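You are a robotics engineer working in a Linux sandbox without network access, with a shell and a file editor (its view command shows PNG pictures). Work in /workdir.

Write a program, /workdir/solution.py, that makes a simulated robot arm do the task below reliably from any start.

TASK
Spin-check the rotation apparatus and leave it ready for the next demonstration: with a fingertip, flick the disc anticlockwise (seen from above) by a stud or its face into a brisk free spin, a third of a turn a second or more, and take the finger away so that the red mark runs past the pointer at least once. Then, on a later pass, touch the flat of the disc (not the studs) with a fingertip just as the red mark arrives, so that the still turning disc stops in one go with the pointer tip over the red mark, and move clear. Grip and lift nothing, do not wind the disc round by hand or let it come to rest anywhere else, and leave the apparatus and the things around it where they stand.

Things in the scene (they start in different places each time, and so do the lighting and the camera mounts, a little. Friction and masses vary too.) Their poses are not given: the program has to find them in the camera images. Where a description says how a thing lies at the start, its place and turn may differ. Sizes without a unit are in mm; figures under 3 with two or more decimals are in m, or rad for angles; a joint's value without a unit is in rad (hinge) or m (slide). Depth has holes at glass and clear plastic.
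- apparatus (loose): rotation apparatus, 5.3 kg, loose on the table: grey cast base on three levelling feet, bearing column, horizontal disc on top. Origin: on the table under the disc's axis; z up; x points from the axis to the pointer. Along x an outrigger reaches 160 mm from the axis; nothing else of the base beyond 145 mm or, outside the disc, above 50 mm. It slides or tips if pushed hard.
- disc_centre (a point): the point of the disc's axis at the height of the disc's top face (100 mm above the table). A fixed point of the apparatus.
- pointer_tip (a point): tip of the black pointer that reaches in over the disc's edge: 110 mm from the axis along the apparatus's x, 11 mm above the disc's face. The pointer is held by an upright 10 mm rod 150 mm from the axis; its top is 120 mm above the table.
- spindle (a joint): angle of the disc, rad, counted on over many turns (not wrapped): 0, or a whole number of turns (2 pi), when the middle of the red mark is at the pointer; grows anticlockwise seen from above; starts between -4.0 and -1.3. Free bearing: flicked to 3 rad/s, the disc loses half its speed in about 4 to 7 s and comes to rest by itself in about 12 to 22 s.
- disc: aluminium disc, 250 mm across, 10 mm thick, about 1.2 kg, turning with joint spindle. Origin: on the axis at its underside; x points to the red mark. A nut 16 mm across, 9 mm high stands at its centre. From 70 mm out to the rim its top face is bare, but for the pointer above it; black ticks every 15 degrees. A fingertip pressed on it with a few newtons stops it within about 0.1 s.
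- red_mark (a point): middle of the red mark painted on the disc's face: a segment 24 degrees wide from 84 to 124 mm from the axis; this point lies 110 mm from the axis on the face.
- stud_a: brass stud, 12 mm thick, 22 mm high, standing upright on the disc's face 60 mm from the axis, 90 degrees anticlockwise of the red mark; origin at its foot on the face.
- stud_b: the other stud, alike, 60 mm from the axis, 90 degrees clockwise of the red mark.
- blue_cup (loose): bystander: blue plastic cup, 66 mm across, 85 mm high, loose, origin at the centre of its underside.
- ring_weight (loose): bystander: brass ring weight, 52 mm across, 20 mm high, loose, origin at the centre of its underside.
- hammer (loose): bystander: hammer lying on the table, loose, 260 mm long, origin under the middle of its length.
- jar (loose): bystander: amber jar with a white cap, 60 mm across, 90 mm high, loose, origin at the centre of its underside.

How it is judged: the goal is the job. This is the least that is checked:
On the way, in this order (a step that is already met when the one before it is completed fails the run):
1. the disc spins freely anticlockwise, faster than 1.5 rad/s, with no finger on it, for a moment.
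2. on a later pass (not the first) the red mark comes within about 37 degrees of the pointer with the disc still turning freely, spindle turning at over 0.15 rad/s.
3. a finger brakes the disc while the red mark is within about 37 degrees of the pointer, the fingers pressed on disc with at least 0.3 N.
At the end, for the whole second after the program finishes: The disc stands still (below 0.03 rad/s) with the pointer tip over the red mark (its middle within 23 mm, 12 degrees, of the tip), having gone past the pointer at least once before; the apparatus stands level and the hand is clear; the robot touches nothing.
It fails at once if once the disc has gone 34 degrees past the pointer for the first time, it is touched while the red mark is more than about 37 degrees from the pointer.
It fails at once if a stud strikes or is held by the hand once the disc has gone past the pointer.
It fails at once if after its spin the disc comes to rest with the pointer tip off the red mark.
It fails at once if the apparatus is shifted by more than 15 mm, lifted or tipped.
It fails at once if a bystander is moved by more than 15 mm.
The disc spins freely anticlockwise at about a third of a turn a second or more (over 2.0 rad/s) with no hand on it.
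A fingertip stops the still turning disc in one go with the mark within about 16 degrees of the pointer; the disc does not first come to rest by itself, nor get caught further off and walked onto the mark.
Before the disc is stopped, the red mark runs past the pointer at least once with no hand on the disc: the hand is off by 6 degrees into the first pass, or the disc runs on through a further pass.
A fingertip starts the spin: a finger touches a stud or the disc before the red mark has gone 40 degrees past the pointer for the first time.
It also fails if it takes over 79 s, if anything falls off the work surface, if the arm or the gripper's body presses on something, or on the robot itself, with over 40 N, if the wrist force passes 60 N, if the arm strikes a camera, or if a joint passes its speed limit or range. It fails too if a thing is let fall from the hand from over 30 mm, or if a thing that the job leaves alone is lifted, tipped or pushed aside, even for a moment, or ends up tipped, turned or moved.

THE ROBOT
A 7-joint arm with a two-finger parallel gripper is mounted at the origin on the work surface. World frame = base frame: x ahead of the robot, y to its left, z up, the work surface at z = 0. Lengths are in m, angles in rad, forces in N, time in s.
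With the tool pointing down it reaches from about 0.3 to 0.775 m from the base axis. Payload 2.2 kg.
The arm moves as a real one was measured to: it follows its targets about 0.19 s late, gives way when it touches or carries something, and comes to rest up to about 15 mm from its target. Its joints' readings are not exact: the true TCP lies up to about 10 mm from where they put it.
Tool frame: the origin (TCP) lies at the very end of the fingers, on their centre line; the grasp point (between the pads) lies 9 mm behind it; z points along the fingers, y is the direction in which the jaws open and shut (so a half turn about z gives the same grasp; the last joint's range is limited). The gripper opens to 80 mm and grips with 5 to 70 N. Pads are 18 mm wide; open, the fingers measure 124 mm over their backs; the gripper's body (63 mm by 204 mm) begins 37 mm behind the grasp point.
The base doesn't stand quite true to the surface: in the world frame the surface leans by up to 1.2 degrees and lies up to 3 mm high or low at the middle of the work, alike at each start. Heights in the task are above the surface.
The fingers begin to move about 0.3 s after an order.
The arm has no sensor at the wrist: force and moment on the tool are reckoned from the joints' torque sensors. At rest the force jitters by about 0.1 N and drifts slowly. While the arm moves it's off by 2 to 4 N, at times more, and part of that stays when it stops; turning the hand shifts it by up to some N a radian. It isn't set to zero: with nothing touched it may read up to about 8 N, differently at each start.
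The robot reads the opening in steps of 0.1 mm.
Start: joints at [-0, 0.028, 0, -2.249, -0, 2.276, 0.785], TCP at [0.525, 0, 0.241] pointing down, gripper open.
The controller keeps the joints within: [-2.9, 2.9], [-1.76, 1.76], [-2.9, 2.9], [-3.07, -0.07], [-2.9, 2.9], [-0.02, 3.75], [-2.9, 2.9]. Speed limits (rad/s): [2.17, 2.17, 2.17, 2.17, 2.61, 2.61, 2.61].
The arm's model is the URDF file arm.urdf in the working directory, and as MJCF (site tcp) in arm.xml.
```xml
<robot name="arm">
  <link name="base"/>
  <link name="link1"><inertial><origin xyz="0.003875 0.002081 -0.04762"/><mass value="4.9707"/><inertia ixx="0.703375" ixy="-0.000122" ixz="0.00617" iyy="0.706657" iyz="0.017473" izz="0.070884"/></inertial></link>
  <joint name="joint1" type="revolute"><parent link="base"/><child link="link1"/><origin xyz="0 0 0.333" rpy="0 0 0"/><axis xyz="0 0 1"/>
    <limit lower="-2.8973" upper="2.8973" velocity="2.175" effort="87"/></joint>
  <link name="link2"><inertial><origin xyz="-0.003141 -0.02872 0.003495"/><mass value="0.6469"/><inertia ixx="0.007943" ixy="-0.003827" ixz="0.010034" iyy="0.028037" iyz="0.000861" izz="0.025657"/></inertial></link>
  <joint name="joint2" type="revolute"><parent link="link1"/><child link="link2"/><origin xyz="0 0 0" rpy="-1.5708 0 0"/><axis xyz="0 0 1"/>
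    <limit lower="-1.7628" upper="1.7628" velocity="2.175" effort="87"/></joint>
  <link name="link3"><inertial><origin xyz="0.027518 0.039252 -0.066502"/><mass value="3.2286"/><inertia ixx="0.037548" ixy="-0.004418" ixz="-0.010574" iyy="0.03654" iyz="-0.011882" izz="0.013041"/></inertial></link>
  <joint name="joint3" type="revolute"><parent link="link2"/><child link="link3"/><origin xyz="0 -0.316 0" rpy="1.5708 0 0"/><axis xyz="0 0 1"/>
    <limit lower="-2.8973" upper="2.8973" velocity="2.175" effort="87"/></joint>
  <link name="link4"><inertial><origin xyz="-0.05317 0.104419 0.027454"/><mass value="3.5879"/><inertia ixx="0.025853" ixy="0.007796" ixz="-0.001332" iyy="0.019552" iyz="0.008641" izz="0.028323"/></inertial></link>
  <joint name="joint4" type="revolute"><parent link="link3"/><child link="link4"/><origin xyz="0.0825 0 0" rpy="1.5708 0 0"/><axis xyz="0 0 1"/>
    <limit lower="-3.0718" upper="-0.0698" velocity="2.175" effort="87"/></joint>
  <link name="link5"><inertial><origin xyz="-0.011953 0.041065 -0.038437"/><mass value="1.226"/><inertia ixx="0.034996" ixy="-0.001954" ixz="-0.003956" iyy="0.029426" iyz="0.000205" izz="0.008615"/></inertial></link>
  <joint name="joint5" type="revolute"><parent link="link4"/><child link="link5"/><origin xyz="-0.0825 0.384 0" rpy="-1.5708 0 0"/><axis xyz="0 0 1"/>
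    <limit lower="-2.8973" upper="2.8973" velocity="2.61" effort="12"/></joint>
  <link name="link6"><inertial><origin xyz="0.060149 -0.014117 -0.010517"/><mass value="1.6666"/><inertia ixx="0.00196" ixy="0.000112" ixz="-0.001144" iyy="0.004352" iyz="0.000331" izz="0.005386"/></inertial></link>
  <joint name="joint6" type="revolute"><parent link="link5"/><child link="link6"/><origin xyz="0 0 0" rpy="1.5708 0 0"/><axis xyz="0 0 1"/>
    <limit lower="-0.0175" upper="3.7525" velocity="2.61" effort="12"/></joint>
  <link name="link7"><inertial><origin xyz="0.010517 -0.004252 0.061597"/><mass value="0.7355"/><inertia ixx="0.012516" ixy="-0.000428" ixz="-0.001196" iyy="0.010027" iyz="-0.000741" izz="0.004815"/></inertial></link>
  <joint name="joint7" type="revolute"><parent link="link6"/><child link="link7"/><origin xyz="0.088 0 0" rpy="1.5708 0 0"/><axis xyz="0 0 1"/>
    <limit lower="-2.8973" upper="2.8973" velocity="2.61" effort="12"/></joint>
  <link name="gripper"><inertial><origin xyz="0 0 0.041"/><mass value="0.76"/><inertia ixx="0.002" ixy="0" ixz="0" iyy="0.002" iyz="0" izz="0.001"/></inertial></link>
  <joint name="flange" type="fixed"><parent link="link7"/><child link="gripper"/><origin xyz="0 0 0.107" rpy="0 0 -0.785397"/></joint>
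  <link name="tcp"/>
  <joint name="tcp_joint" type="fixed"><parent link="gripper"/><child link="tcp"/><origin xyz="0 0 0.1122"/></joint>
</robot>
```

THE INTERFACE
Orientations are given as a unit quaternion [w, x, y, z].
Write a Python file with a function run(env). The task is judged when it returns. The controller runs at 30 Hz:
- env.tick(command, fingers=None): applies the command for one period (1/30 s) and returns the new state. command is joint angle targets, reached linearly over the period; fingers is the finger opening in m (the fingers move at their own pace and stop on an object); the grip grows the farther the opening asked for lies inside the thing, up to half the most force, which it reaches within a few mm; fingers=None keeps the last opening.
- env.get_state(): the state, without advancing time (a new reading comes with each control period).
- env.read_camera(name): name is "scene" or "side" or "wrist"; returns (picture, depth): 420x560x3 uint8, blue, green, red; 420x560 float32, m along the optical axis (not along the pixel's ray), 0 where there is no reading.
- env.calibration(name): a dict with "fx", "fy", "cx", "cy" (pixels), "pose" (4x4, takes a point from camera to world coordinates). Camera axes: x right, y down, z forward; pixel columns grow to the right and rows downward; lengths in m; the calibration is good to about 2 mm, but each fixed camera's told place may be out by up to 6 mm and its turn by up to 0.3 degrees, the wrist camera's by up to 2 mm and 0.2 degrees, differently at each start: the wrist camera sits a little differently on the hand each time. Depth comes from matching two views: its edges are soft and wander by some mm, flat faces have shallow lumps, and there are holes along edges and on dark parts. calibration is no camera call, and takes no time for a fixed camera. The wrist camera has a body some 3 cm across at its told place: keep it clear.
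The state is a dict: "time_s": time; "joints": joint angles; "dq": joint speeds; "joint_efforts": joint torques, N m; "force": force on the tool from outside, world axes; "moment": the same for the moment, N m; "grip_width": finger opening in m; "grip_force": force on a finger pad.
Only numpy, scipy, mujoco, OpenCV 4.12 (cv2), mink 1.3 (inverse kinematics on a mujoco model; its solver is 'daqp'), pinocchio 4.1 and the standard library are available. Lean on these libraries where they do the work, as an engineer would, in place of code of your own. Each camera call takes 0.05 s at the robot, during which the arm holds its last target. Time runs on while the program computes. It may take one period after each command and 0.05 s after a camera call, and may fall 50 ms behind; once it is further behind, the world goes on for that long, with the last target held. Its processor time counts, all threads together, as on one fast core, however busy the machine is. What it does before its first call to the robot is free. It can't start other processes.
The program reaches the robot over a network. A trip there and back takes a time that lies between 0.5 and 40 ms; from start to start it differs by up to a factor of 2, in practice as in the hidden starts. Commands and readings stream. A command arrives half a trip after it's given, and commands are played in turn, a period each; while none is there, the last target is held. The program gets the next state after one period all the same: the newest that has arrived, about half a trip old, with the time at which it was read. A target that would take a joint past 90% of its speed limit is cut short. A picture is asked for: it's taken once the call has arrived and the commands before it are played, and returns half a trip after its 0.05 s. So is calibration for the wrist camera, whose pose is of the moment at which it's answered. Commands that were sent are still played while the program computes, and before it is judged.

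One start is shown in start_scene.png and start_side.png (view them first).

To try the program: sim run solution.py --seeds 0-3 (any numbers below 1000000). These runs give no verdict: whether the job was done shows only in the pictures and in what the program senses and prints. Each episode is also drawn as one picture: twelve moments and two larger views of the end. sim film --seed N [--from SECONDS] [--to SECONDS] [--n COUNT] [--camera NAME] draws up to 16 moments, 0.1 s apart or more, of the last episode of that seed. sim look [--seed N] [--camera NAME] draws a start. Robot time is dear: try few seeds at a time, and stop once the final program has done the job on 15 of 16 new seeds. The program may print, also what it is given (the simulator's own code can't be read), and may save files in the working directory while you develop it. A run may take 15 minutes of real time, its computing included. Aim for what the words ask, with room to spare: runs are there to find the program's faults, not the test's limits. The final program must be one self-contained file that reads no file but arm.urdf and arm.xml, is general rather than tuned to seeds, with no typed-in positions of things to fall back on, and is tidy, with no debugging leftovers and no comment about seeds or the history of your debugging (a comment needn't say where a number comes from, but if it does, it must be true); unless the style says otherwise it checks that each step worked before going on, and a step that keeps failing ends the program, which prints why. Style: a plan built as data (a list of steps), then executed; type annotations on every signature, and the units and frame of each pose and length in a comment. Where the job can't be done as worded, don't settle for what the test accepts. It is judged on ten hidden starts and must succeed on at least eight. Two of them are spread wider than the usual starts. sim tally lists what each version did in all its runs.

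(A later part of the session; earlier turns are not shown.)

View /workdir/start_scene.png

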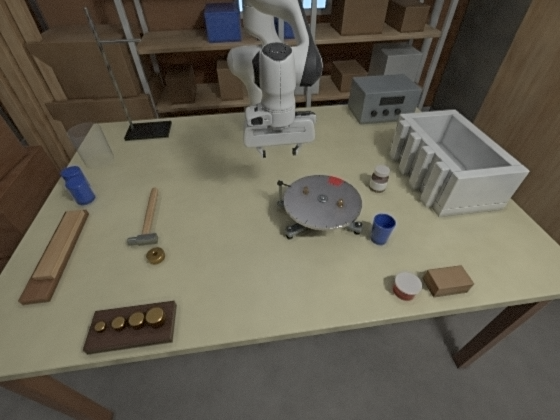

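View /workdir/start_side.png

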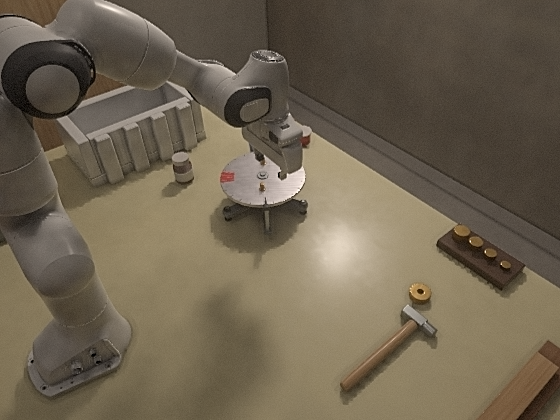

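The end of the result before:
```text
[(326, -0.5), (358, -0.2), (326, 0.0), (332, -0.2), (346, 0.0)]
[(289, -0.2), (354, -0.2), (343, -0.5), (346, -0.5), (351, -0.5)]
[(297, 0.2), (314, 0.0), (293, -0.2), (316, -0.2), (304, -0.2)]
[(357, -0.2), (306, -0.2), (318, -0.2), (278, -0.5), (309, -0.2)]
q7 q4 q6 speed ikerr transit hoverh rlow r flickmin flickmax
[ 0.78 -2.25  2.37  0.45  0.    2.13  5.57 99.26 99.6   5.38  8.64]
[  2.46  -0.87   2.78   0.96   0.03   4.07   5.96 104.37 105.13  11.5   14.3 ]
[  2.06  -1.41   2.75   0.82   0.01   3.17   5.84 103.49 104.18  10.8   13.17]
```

```bash
cd /workdir; sed -n 1,68p solution.py; sed -n '/^# ---.* the steps/,$p' solution.py; awk 'length>100' solution.py
```

```text
"""Spin-check the rotation apparatus: flick the disc, then brake it on its mark.

The wrist camera surveys the apparatus from above. The closed fingers try the
braking stroke on the still disc, which gives the height of its face and the time
the stroke takes. A stud is flicked, the scene camera follows the red mark, and
the stroke is repeated when a friction model says that the mark is arriving.

Units: m, rad, s, N. Positions are in the world (base) frame, and bearings are
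anticlockwise from world x seen from above, unless a comment says otherwise.
A pose is a 4x4 matrix that takes points of the named frame to the world frame.
"""
from __future__ import annotations

from dataclasses import dataclass, field
from typing import Any, Callable, Iterable

import cv2
import mink
import mujoco
import numpy as np
from scipy.optimize import least_squares
from scipy.spatial.transform import Rotation

Array = np.ndarray
TURN = 2 * np.pi  # rad
UP = np.array([0.0, 0.0, 1.0])  # unit vector, world frame
PERIOD = 1 / 30  # s, one control period
CAMERA_TIME = 0.05  # s, from the taking of a picture to its return

# The apparatus. Radii are from the disc's axis, in m.
FACE_HEIGHT = 0.100  # m above the table
DISC_RADIUS = 0.125
STUD_ORBIT = 0.060
MARK_ORBIT = 0.1045  # centroid of the painted segment
ROD_ORBIT = 0.150
MARK_AREA = np.radians(24) * (0.124**2 - 0.084**2) / 2  # m^2
MARK_HALF_WIDTH = np.radians(12)  # rad

# Heights of the fingertip above the disc's face, in m.
TRAVEL_HEIGHT = 0.050  # clear of the studs and the pointer
FLICK_HEIGHT = 0.010
HOVER_HEIGHT = 0.0055
TRIAL_RANGE = (0.004, 0.0125)  # from within it, the trial stroke both runs free and lands

SURVEY_RANGE = 0.42  # m, wrist camera above the face
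FLICK_LENGTH = 0.100  # m, a straight stroke, tangent to the stud's orbit half way
FLICK_TIME = 0.8  # s
FLICK_LEAD = np.radians(18)  # rad, from the stud on to the middle of the stroke
FLICK_SAG = 0.009  # m lost to joint friction in a stroke towards the robot, gained in one away
BRAKE_ORBIT = 0.100  # m from the axis: between the studs and the rim
BRAKE_DEPTH = 0.015  # m, commanded downwards from the hover
BRAKE_TIME = 0.55  # s, duration of that command
BRAKE_TRIM = 0.015  # s, to land after the predicted arrival: this centres the stop

# Speeds of the disc, in rad/s.
BRISK_SPEED = TURN / 3
FLICK_SPEED = 4.4  # what the stroke is sized for
EASY_SPEED = 1.2  # slow enough not to wait for another pass
LEAST_SPEED = 0.5  # a pass is waited for only if it will be faster than this
STILL_SPEED = 0.01


class StepFailed(Exception):
    """A step did not work, and may be tried again."""


class JobFailed(Exception):
    """Something went wrong that trying again cannot mend."""
# ------------------------------------------------------------------ the steps

@dataclass
class Stroke:
    """The braking stroke, as tried on the still disc."""
    hover_z: float  # m, world z to command for a hover at HOVER_HEIGHT
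    contact_z: float  # m, world z of the TCP on the face, by the joints' readings
    delay: float  # s, from the first command until it has come down by HOVER_HEIGHT
    speed: float  # m/s, downwards at that moment

    def time_to_contact(self, z: float) -> float:
        """Time (s) the stroke takes to land from a hover read at this world z (m)."""
        return self.delay + (z - self.contact_z - HOVER_HEIGHT) / self.speed


@dataclass
class Job:
    """What the steps learn and hand on."""
    env: Any
    arm: Arm
    scene_face: Face = field(init=False)  # by the scene camera
    face: Face = field(init=False)  # by the wrist camera, then by touch
    survey_pose: Array = field(init=False)  # TCP pose, m, world
    pointer: float = field(init=False)  # rad, bearing from the axis
    mark: float = field(init=False)  # rad, bearing from the axis before the flick
    brake_bearing: float = field(init=False)  # rad, of the fingertip from the axis
    trial_z: float = field(init=False)  # m, world z to command before the next trial stroke
    stroke: Stroke = field(init=False)
    tracker: Tracker = field(init=False)

    def rise(self) -> None:
        """Lift the fingertip straight up to travel height, if it is lower."""
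        lacking = TRAVEL_HEIGHT - self.face.height_of(self.arm.target[:3, 3])
        if lacking > 0:
            self.arm.move_by(lacking * UP, 0.8)

    def look_down(self) -> tuple[View, Face]:
        """The view from the survey pose, and the face in it."""
        self.arm.move(self.survey_pose)
        self.arm.hold(0.7)
        view = take_view(self.env, "wrist")
        return view, fit_face(view, self.face.centre)

    def still_mark(self) -> tuple[float, float]:
        """Bearings (rad) of the mark and of the pointer; the disc must be at rest."""
        first, face = self.look_down()
        self.arm.hold(0.8)
        second = take_view(self.env, "wrist")
        before, after = (float(bearing(whole_mark(view, face))) for view in (first, second))
        if abs(wrap(after - before)) > STILL_SPEED * (second.time - first.time):
            raise StepFailed("the disc is still turning")
        return after, find_pointer(second, face)

    def hover(self, z: float) -> None:
        """Command the fingertip down to a world z (m) over the place to brake. The last bit
        is slow, so it does not overshoot and joint friction is taken up alike each time."""
        arm = self.arm
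        above = downward_pose(self.face.point(self.brake_bearing, BRAKE_ORBIT, TRAVEL_HEIGHT),
                              self.brake_bearing + np.pi)
        arm.move(above)
        last_bit = 0.010  # m
        arm.move_by((z + last_bit - above[2, 3]) * UP, 0.55)
        arm.hold(0.2)
        arm.move_by(-last_bit * UP, 0.5)

    def press(self) -> tuple[Array, Array, float]:
        """Make the braking stroke from the hover and stay down. Returns the times (s from
        the first command) and world z (m) of the TCP, and the force on the face (N)."""
        arm = self.arm
        start, unloaded = arm.now(), arm.lift_force()
        down = arm.path(shifted(arm.target, -BRAKE_DEPTH * UP), BRAKE_TIME)
        record = []
        for target in down + [down[-1]] * round(0.7 / PERIOD):
            arm.tick(target)
            record.append((arm.now() - start, arm.position()[2], arm.lift_force()))
        times, heights, forces = np.array(record).T
        return times, heights, float(forces[-6:].mean() - unloaded)


def locate_disc(job: Job) -> None:
    """Find the disc with the scene camera, and work out where to look down on it from."""
    view = take_view(job.env, "scene")
    job.face = job.scene_face = fit_face(view, search_disc(view))
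    camera_on_hand = np.linalg.inv(job.arm.pose()) @ job.env.calibration("wrist")["pose"]
    outward = bearing(job.face.centre)
    # The fingers hide the near edge of the picture, so the disc is put towards the far edge.
    eye = job.face.point(outward, -0.025, SURVEY_RANGE)
    job.survey_pose = downward_pose(eye, outward - np.pi / 2) @ np.linalg.inv(camera_on_hand)
    job.brake_bearing = float(bearing(job.face.centre - view.pose[:3, 3]))


def survey(job: Job) -> None:
    """Measure the disc and the pointer, and pick the place to brake: behind the axis as
    the scene camera sees it, where the hand hides least, but clear of the pointer."""
    view, face = job.look_down()
    job.pointer = find_pointer(view, face)
    job.face = Face(face.centre, (face.slope + job.scene_face.slope) / 2)
    apart = wrap(job.brake_bearing - job.pointer)
    job.brake_bearing = job.pointer + np.copysign(max(abs(apart), np.radians(40)), apart)
    job.trial_z = job.face.point(job.brake_bearing, BRAKE_ORBIT, HOVER_HEIGHT)[2]


def rehearse_brake(job: Job) -> None:
    """Make the braking stroke on the still disc, to find the face and time the stroke."""
    arm = job.arm
    job.hover(job.trial_z)
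    arm.hold(0.7)
    start_z = arm.position()[2]
    times, heights, force = job.press()
    contact_z = float(heights[-6:].mean())
    job.face.centre[2] += job.face.height_of(arm.position())
    job.rise()
    gap = start_z - contact_z
    hover_z = job.trial_z - gap + HOVER_HEIGHT
    job.trial_z = hover_z + 0.002
    if not TRIAL_RANGE[0] < gap < TRIAL_RANGE[1]:
        raise StepFailed(f"the trial stroke went down {1000 * gap:.1f} mm")
    if force < 1.5:
        raise StepFailed("the trial stroke did not press on the disc")
    descent = start_z - heights
    last = int(np.argmax(descent > min(HOVER_HEIGHT, gap - 0.0005))) - 1  # still in the air
    speed = (descent[last] - descent[last - 2]) / (times[last] - times[last - 2])
    delay = times[last] + (HOVER_HEIGHT - descent[last]) / speed
    job.stroke = Stroke(hover_z, contact_z, delay, speed)


def read_mark(job: Job) -> None:
    """Measure the still mark with both cameras, which ties the scene camera to the pointer."""
    job.rise()
    job.mark, job.pointer = job.still_mark()
    start_point = whole_mark(take_view(job.env, "scene"), job.scene_face)
    spindle = (job.mark - job.pointer) % TURN - TURN
    job.tracker = Tracker(job.env, job.scene_face, start_point, spindle)


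def flick(job: Job) -> None:
    """Sweep the flat of the shut fingers through the stud that is further from the
    pointer, lifting away as the stroke ends."""
    arm, tracker = job.arm, job.tracker
    middle = max((job.mark + side * np.pi / 2 + FLICK_LEAD for side in (1, -1)),
                 key=lambda angle: abs(wrap(angle - job.pointer)))
    sweep = FLICK_LENGTH * heading(middle + np.pi / 2)
    start = job.face.point(middle, STUD_ORBIT, FLICK_HEIGHT) - sweep / 2
    outward = bearing(job.face.centre)
    # Either flat will do: take the one with less turn to the hover, in the last joint's range.
    handy = outward + np.clip(wrap(job.brake_bearing + np.pi - outward), -0.15, 1.0)
    yaw = handy + wrap(2 * (middle + np.pi / 2 - handy)) / 2
    arm.lower_to(downward_pose(start, yaw), TRAVEL_HEIGHT - FLICK_HEIGHT)

    origin = arm.target
    sag = -FLICK_SAG * heading(middle + np.pi / 2) @ heading(outward)
    tracker.expect_spin(arm.now() + FLICK_TIME / 2 + 0.2)
    for share in np.linspace(0, 1, round(FLICK_TIME / PERIOD) + 1)[1:]:
        rise = sag * ease(share / 0.37)
        rise += (TRAVEL_HEIGHT - FLICK_HEIGHT - sag) * ease(2 * share - 1)
        arm.tick(shifted(origin, ease(share) * sweep + rise * UP))
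    deadline = arm.now() + 1.5
    while len(tracker.times) < 5 and arm.now() < deadline:
        tracker.look()
    if tracker.times and not tracker.has_moved():
        raise StepFailed("the flick left the disc standing")


def take_hover(job: Job) -> None:
    """Wait just above the place where the trial stroke landed."""
    job.hover(job.stroke.hover_z)
    for _ in range(4):  # while the arm comes to rest
        job.tracker.look()
    gap = job.arm.position()[2] - job.stroke.contact_z
    if not 0.001 < gap < TRIAL_RANGE[1]:
        job.stroke.hover_z += HOVER_HEIGHT - gap
        raise StepFailed(f"the fingertip hovers {1000 * gap:.1f} mm above the face")


def choose_pass(coast: Coast, earliest: float) -> float:
    """Spindle angle (rad) of the pass to brake on: not the first, not before a time (s),
    and as slow as can be had without risk that the disc rests on the way."""
    angle = TURN * max(1, np.ceil(coast.angle_at(earliest) / TURN))
    while True:
        time, speed = coast.arrival(angle)
        sticky = Coast(time, angle, speed, 1.15 * coast.dry, 1.15 * coast.viscous)
        if speed < EASY_SPEED or sticky.arrival(angle + TURN)[1] < LEAST_SPEED:
            return angle
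        angle += TURN


def brake(job: Job) -> None:
    """Watch the disc slow down, and press on it as the mark reaches the pointer."""
    arm, tracker, stroke = job.arm, job.tracker, job.stroke
    while True:
        tracker.look()
        if arm.now() - max(tracker.times, default=tracker.prior.time) > 6.0:
            raise JobFailed("the scene camera has lost the red mark")
        if len(tracker.times) < 8:
            continue
        lead = stroke.time_to_contact(arm.position()[2]) - BRAKE_TRIM  # s
        time, speed = tracker.coast.arrival(choose_pass(tracker.coast, arm.now() + lead))
        if speed < 0.15:
            if tracker.coast.speed_at(arm.now()) < 0.15:
                raise JobFailed("the disc ran down before a later pass")
        elif time - lead - arm.now() < 0.3:
            break
    while arm.now() < time - lead - PERIOD / 2:
        arm.hold(PERIOD)
    _, heights, force = job.press()
    job.rise()
    print(f"flicked to {tracker.coast.speed:.2f} rad/s; braked at {speed:.2f} rad/s "
          f"with {force:.1f} N")
    if abs(heights[-1] - stroke.contact_z) > 0.002:
        raise JobFailed("the fingertip did not come to rest on the face")


def verify(job: Job) -> None:
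    """Move clear, and see that the disc stands with the pointer over the mark."""
    mark, pointer = job.still_mark()
    miss = wrap(mark - pointer)
    print(f"the middle of the mark stands {np.degrees(miss):+.1f} degrees from the pointer")
    if abs(miss) > MARK_HALF_WIDTH:
        raise JobFailed("the pointer is off the red mark")
    if job.tracker.coast.speed < BRISK_SPEED:
        raise JobFailed("the spin was slower than a third of a turn a second")


@dataclass(frozen=True)
class Step:
    """One step of the plan; its actions raise if they find that they did not work."""
    name: str
    actions: tuple[Callable[[Job], None], ...]
    attempts: int


PLAN = [
    Step("locate the disc", (locate_disc,), attempts=3),
    Step("survey the apparatus", (survey,), attempts=3),
    Step("rehearse the braking stroke", (rehearse_brake,), attempts=4),
    Step("flick a stud", (read_mark, flick), attempts=3),
    Step("hover over the face", (take_hover,), attempts=2),
    Step("brake on the mark", (brake,), attempts=1),
    Step("move clear and verify", (verify,), attempts=3),
]


def execute(step: Step, job: Job) -> None:
    """Carry out a step, trying again as often as it allows."""
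    for attempt in range(1, step.attempts + 1):
        try:
            for action in step.actions:
                action(job)
            return
        except StepFailed as reason:
            print(f"{step.name}, attempt {attempt} of {step.attempts}: {reason}")
    raise JobFailed("no attempt worked")


def run(env: Any) -> None:
    """Execute the plan; on failure, say why and leave the hand clear of the disc."""
    job = Job(env, Arm(env))
    for step in PLAN:
        try:
            execute(step, job)
        except JobFailed as reason:
            print(f"stopped at '{step.name}': {reason}")
            if hasattr(job, "face"):
                job.rise()
            return
    print("done")
```

```bash
cd /workdir; sim run solution.py --seeds 100-103
```

```text
seed 100: ran (28.69 s, 0.19 s of it while the program computed)
  peaks (forces smoothed over 0.04 s; joint_speed as a share of its limit): {'wrist_N': 11.17, 'joint_speed': 0.72}
  printed:
    flicked to 4.24 rad/s; braked at 1.47 rad/s with 8.4 N
    the middle of the mark stands +3.7 degrees from the pointer
    done
seed 101: ran (25.92 s, 0.05 s of it while the program computed)
  peaks (forces smoothed over 0.04 s; joint_speed as a share of its limit): {'wrist_N': 13.53, 'joint_speed': 0.48}
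  printed:
    flicked to 4.38 rad/s; braked at 1.90 rad/s with 5.8 N
    the middle of the mark stands +6.9 degrees from the pointer
    done
seed 102: ran (33.84 s, 0.11 s of it while the program computed)
  peaks (forces smoothed over 0.04 s; joint_speed as a share of its limit): {'wrist_N': 15.41, 'joint_speed': 0.58}
  printed:
    flicked to 4.38 rad/s; braked at 0.83 rad/s with 3.7 N
    the middle of the mark stands +2.7 degrees from the pointer
    done
seed 103: ran (32.33 s, 0.12 s of it while the program computed)
  peaks (forces smoothed over 0.04 s; joint_speed as a share of its limit): {'wrist_N': 20.54, 'joint_speed': 0.62}
  printed:
    flicked to 4.22 rad/s; braked at 1.04 rad/s with 10.2 N
    the middle of the mark stands +1.9 degrees from the pointer
    done
seed 100 drawn, picture: /workdir/pics/film_17_100.png
seed 101 drawn, picture: /workdir/pics/film_17_101.png
seed 102 drawn, picture: /workdir/pics/film_17_102.png
seed 103 drawn, picture: /workdir/pics/film_17_103.png
4 run
```

```bash
cd /workdir; sed -i 's/^BRAKE_TRIM = .*/BRAKE_ADVANCE = 0.01  # s, to land before the predicted arrival: this centres the stop/; s/\[2\]) - BRAKE_TRIM/[2]) + BRAKE_ADVANCE/' solution.py; grep -n "BRAKE_TRIM\|BRAKE_ADV" solution.py; sim run solution.py --seeds 200-205 | grep -v drawn
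```

```text
53:BRAKE_ADVANCE = 0.01  # s, to land before the predicted arrival: this centres the stop
633:        lead = stroke.time_to_contact(arm.position()[2]) + BRAKE_ADVANCE  # s
seed 200: ran (31.57 s, 0.11 s of it while the program computed)
  peaks (forces smoothed over 0.04 s; joint_speed as a share of its limit): {'wrist_N': 16.24, 'joint_speed': 0.44}
  printed:
    flicked to 4.42 rad/s; braked at 1.21 rad/s with 8.4 N
    the middle of the mark stands -0.4 degrees from the pointer
    done
seed 201: ran (30.76 s, 0.12 s of it while the program computed)
  peaks (forces smoothed over 0.04 s; joint_speed as a share of its limit): {'wrist_N': 17.24, 'joint_speed': 0.76}
  printed:
    flicked to 5.14 rad/s; braked at 1.09 rad/s with 6.3 N
    the middle of the mark stands +0.1 degrees from the pointer
    done
seed 202: ran (28.02 s, 0.12 s of it while the program computed)
  peaks (forces smoothed over 0.04 s; joint_speed as a share of its limit): {'wrist_N': 16.54, 'joint_speed': 0.53}
  printed:
    flicked to 3.82 rad/s; braked at 1.76 rad/s with 9.3 N
    the middle of the mark stands -3.0 degrees from the pointer
    done
seed 203: ran (33.42 s, 0.13 s of it while the program computed)
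  peaks (forces smoothed over 0.04 s; joint_speed as a share of its limit): {'wrist_N': 13.3, 'joint_speed': 0.64}
  printed:
    flicked to 4.48 rad/s; braked at 1.01 rad/s with 6.6 N
    the middle of the mark stands +3.3 degrees from the pointer
    done
seed 204: ran (29.86 s, 0.16 s of it while the program computed)
  peaks (forces smoothed over 0.04 s; joint_speed as a share of its limit): {'wrist_N': 14.66, 'joint_speed': 0.56}
  printed:
    flicked to 4.22 rad/s; braked at 1.43 rad/s with 6.0 N
    the middle of the mark stands -0.2 degrees from the pointer
    done
seed 205: ran (33.98 s, 0.11 s of it while the program computed)
  peaks (forces smoothed over 0.04 s; joint_speed as a share of its limit): {'wrist_N': 13.88, 'joint_speed': 0.67}
  printed:
    rehearse the braking stroke, attempt 1 of 4: the trial stroke did not press on the disc
    flicked to 5.51 rad/s; braked at 1.65 rad/s with 5.2 N
    the middle of the mark stands +2.2 degrees from the pointer
    done
6 run
```

```bash
cd /workdir; sim run solution.py --seeds 206-210 | grep -v "drawn"
```

```text
seed 206: ran (29.36 s, 0.1 s of it while the program computed)
  peaks (forces smoothed over 0.04 s; joint_speed as a share of its limit): {'wrist_N': 15.83, 'joint_speed': 0.75}
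  printed:
    flicked to 5.20 rad/s; braked at 1.44 rad/s with 7.2 N
    the middle of the mark stands +0.1 degrees from the pointer
    done
seed 207: ran (27.38 s, 0.11 s of it while the program computed)
  peaks (forces smoothed over 0.04 s; joint_speed as a share of its limit): {'wrist_N': 20.18, 'joint_speed': 0.56}
  printed:
    flicked to 4.46 rad/s; braked at 1.80 rad/s with 9.5 N
    the middle of the mark stands +1.8 degrees from the pointer
    done
seed 208: ran (27.2 s, 0.11 s of it while the program computed)
  peaks (forces smoothed over 0.04 s; joint_speed as a share of its limit): {'wrist_N': 19.58, 'joint_speed': 0.57}
  printed:
    flicked to 4.27 rad/s; braked at 1.78 rad/s with 6.6 N
    the middle of the mark stands -1.6 degrees from the pointer
    done
seed 209: ran (30.83 s, 0.12 s of it while the program computed)
  peaks (forces smoothed over 0.04 s; joint_speed as a share of its limit): {'wrist_N': 16.29, 'joint_speed': 0.5}
  printed:
    rehearse the braking stroke, attempt 1 of 4: the trial stroke did not press on the disc
    flicked to 4.28 rad/s; braked at 1.84 rad/s with 5.3 N
    the middle of the mark stands +0.9 degrees from the pointer
    done
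seed 210: ran (27.94 s, 0.1 s of it while the program computed)
  peaks (forces smoothed over 0.04 s; joint_speed as a share of its limit): {'wrist_N': 18.9, 'joint_speed': 0.57}
  printed:
    flicked to 3.95 rad/s; braked at 1.46 rad/s with 8.2 N
    the middle of the mark stands +0.9 degrees from the pointer
    done
5 run
```

```bash
cd /workdir; sim run solution.py --seeds 211-215; sim tally solution.py; ls pics | grep _2[01]
```

```text
seed 211: ran (33.05 s, 0.1 s of it while the program computed)
  peaks (forces smoothed over 0.04 s; joint_speed as a share of its limit): {'wrist_N': 13.21, 'joint_speed': 0.42}
  printed:
    flicked to 4.60 rad/s; braked at 0.94 rad/s with 3.8 N
    the middle of the mark stands -1.1 degrees from the pointer
    done
seed 212: ran (26.91 s, 0.16 s of it while the program computed)
  peaks (forces smoothed over 0.04 s; joint_speed as a share of its limit): {'wrist_N': 14.34, 'joint_speed': 0.55}
  printed:
    flicked to 4.38 rad/s; braked at 1.96 rad/s with 5.0 N
    the middle of the mark stands +5.6 degrees from the pointer
    done
seed 213: ran (34.38 s, 0.1 s of it while the program computed)
  peaks (forces smoothed over 0.04 s; joint_speed as a share of its limit): {'wrist_N': 14.14, 'joint_speed': 0.63}
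  printed:
    flicked to 4.15 rad/s; braked at 0.83 rad/s with 7.9 N
    the middle of the mark stands +1.2 degrees from the pointer
    done
seed 214: ran (32.25 s, 0.1 s of it while the program computed)
  peaks (forces smoothed over 0.04 s; joint_speed as a share of its limit): {'wrist_N': 13.3, 'joint_speed': 0.65}
  printed:
    flicked to 4.44 rad/s; braked at 1.06 rad/s with 8.6 N
    the middle of the mark stands -0.8 degrees from the pointer
    done
seed 215: ran (32.12 s, 0.06 s of it while the program computed)
  peaks (forces smoothed over 0.04 s; joint_speed as a share of its limit): {'wrist_N': 15.67, 'joint_speed': 0.49}
  printed:
    rehearse the braking stroke, attempt 1 of 4: the trial stroke did not press on the disc
    flicked to 3.74 rad/s; braked at 1.33 rad/s with 7.8 N
    the middle of the mark stands +3.9 degrees from the pointer
    done
seed 211 drawn, picture: /workdir/pics/film_33_211.png
seed 212 drawn, picture: /workdir/pics/film_33_212.png
seed 213 drawn, picture: /workdir/pics/film_33_213.png
seed 214 drawn, picture: /workdir/pics/film_33_214.png
seed 215 drawn, picture: /workdir/pics/film_33_215.png
5 run
version 1, dev/probe.py: 1 runs, on seeds 2; peak wrist force 2 N, highest fall 0 mm, largest shift of a thing to be left alone 0 mm
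version 2, dev/rec.py: 1 runs, on seeds 2; peak wrist force 21 N, highest fall 0 mm, largest shift of a thing to be left alone 0 mm
version 3, dev/rec.py: 1 runs, on seeds 0; peak wrist force 24 N, highest fall 0 mm, largest shift of a thing to be left alone 0 mm
version 4, dev/rec.py: 4 runs, on seeds 0-3; peak wrist force 16 N, highest fall 0 mm, largest shift of a thing to be left alone 0 mm
version 5, dev/rec.py: 2 runs, on seeds 0-1; peak wrist force 16 N, highest fall 0 mm, largest shift of a thing to be left alone 0 mm
version 6, dev/rec.py: 4 runs, on seeds 3-6; peak wrist force 17 N, highest fall 0 mm, largest shift of a thing to be left alone 0 mm
version 7, solution.py: 4 runs, on seeds 100-103; peak wrist force 20 N, highest fall 0 mm, largest shift of a thing to be left alone 0 mm
version 8, solution.py as it stands: 16 runs, on seeds 200-215; peak wrist force 20 N, highest fall 0 mm, largest shift of a thing to be left alone 0 mm
film_23_200.png
film_23_201.png
film_23_202.png
film_23_203.png
film_23_204.png
film_23_205.png
film_28_206.png
film_28_207.png
film_28_208.png
film_28_209.png
film_28_210.png
film_33_211.png
film_33_212.png
film_33_213.png
film_33_214.png
film_33_215.png
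```

```bash
cd /workdir; python3 -c "
import cv2,glob,numpy as np
fs=sorted(glob.glob('pics/film_*_2[01][0-9].png'),key=lambda f:f[-7:]); T=[]
for f in fs:
    t=cv2.imread(f)[675:1075,110:500].copy(); cv2.putText(t,f[-7:-4],(5,390),0,.7,(255,255,255),2); T.append(t)
cv2.imwrite('dev/w.png',np.vstack([np.hstack(T[i:i+4]) for i in range(0,16,4)]))"; rm -f dev/*.pkl
```

View /workdir/dev/w.png

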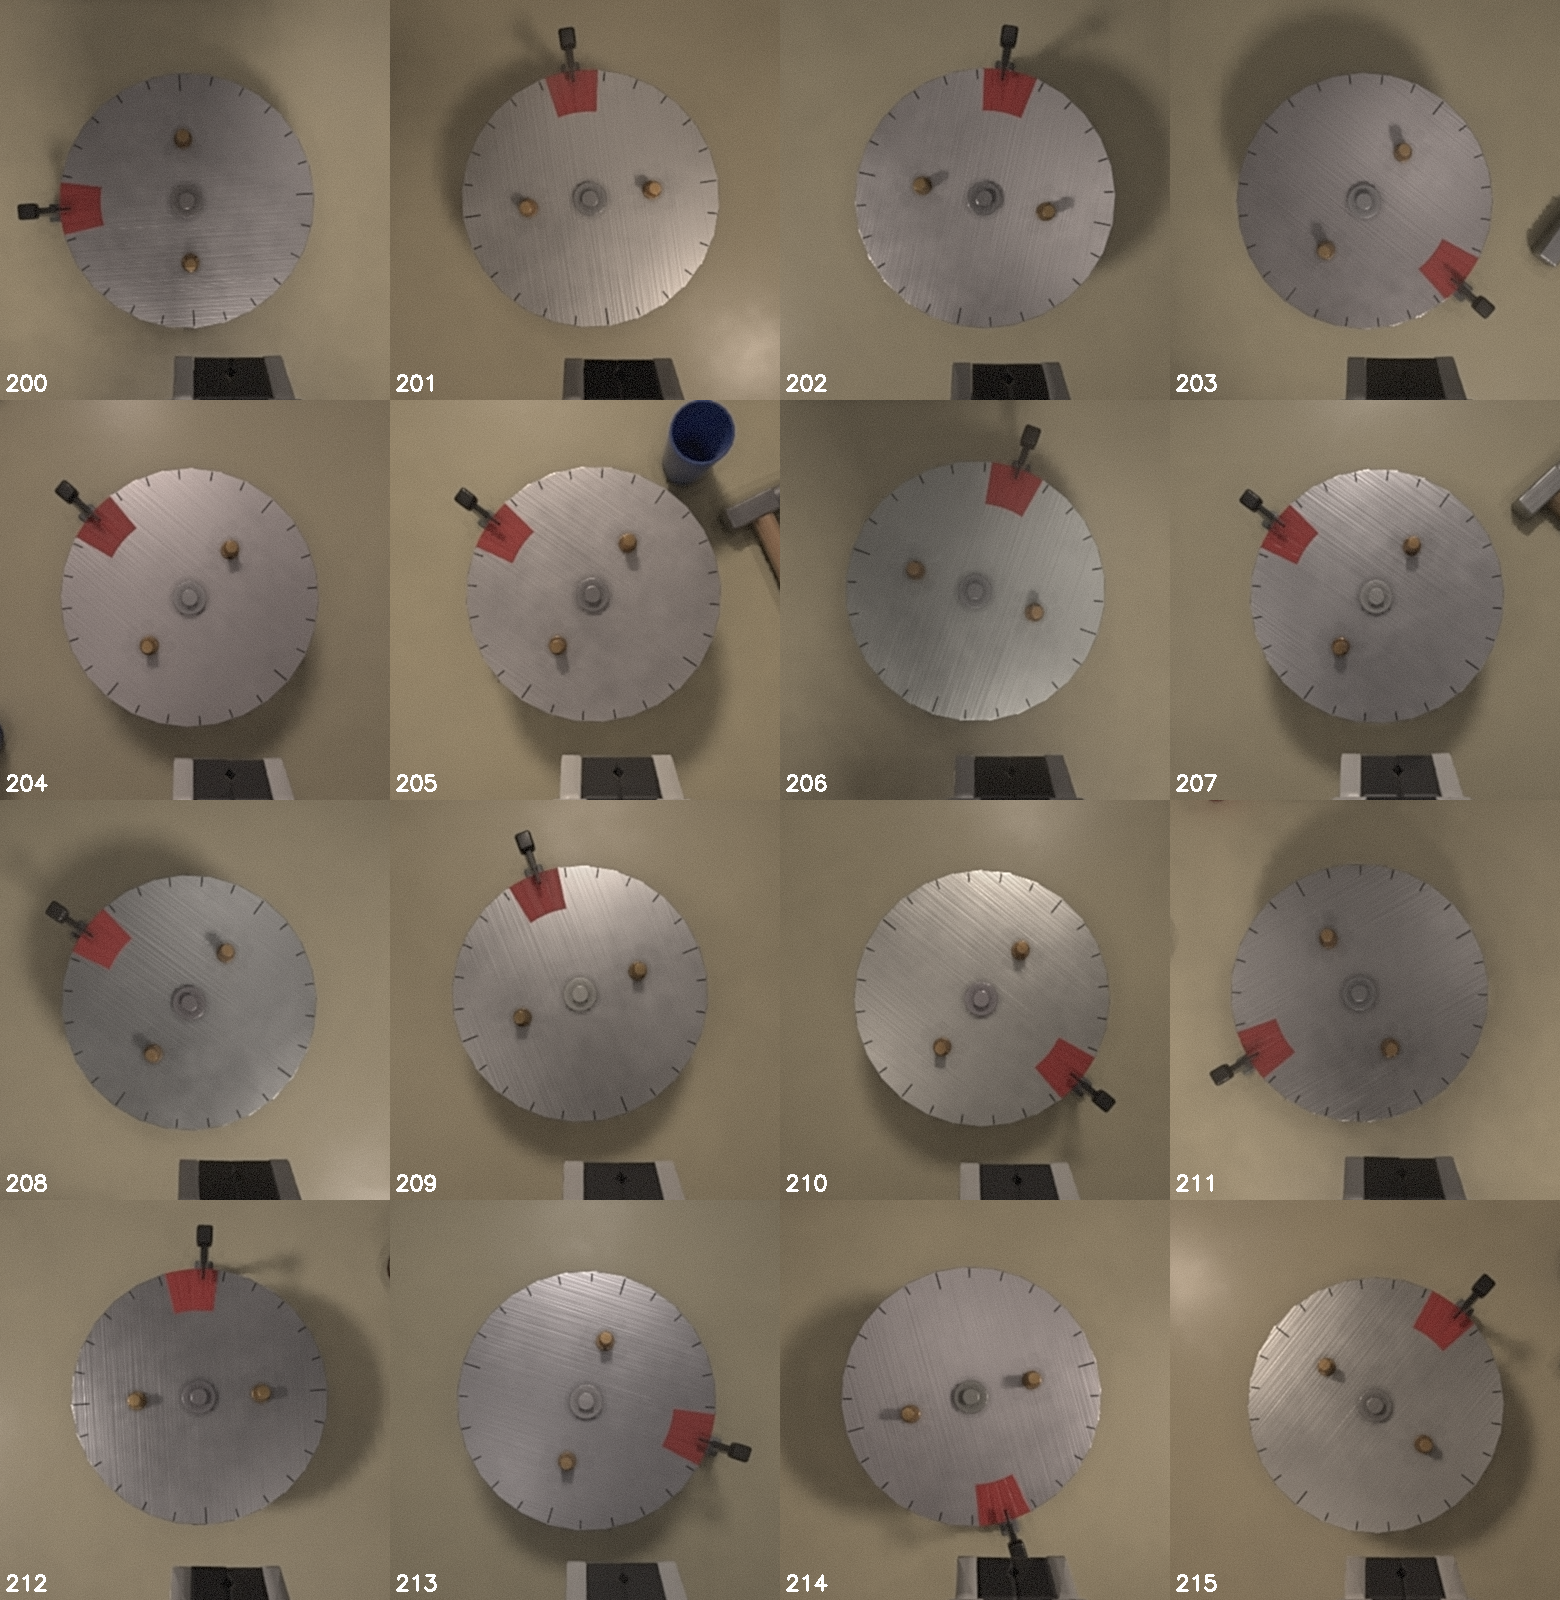

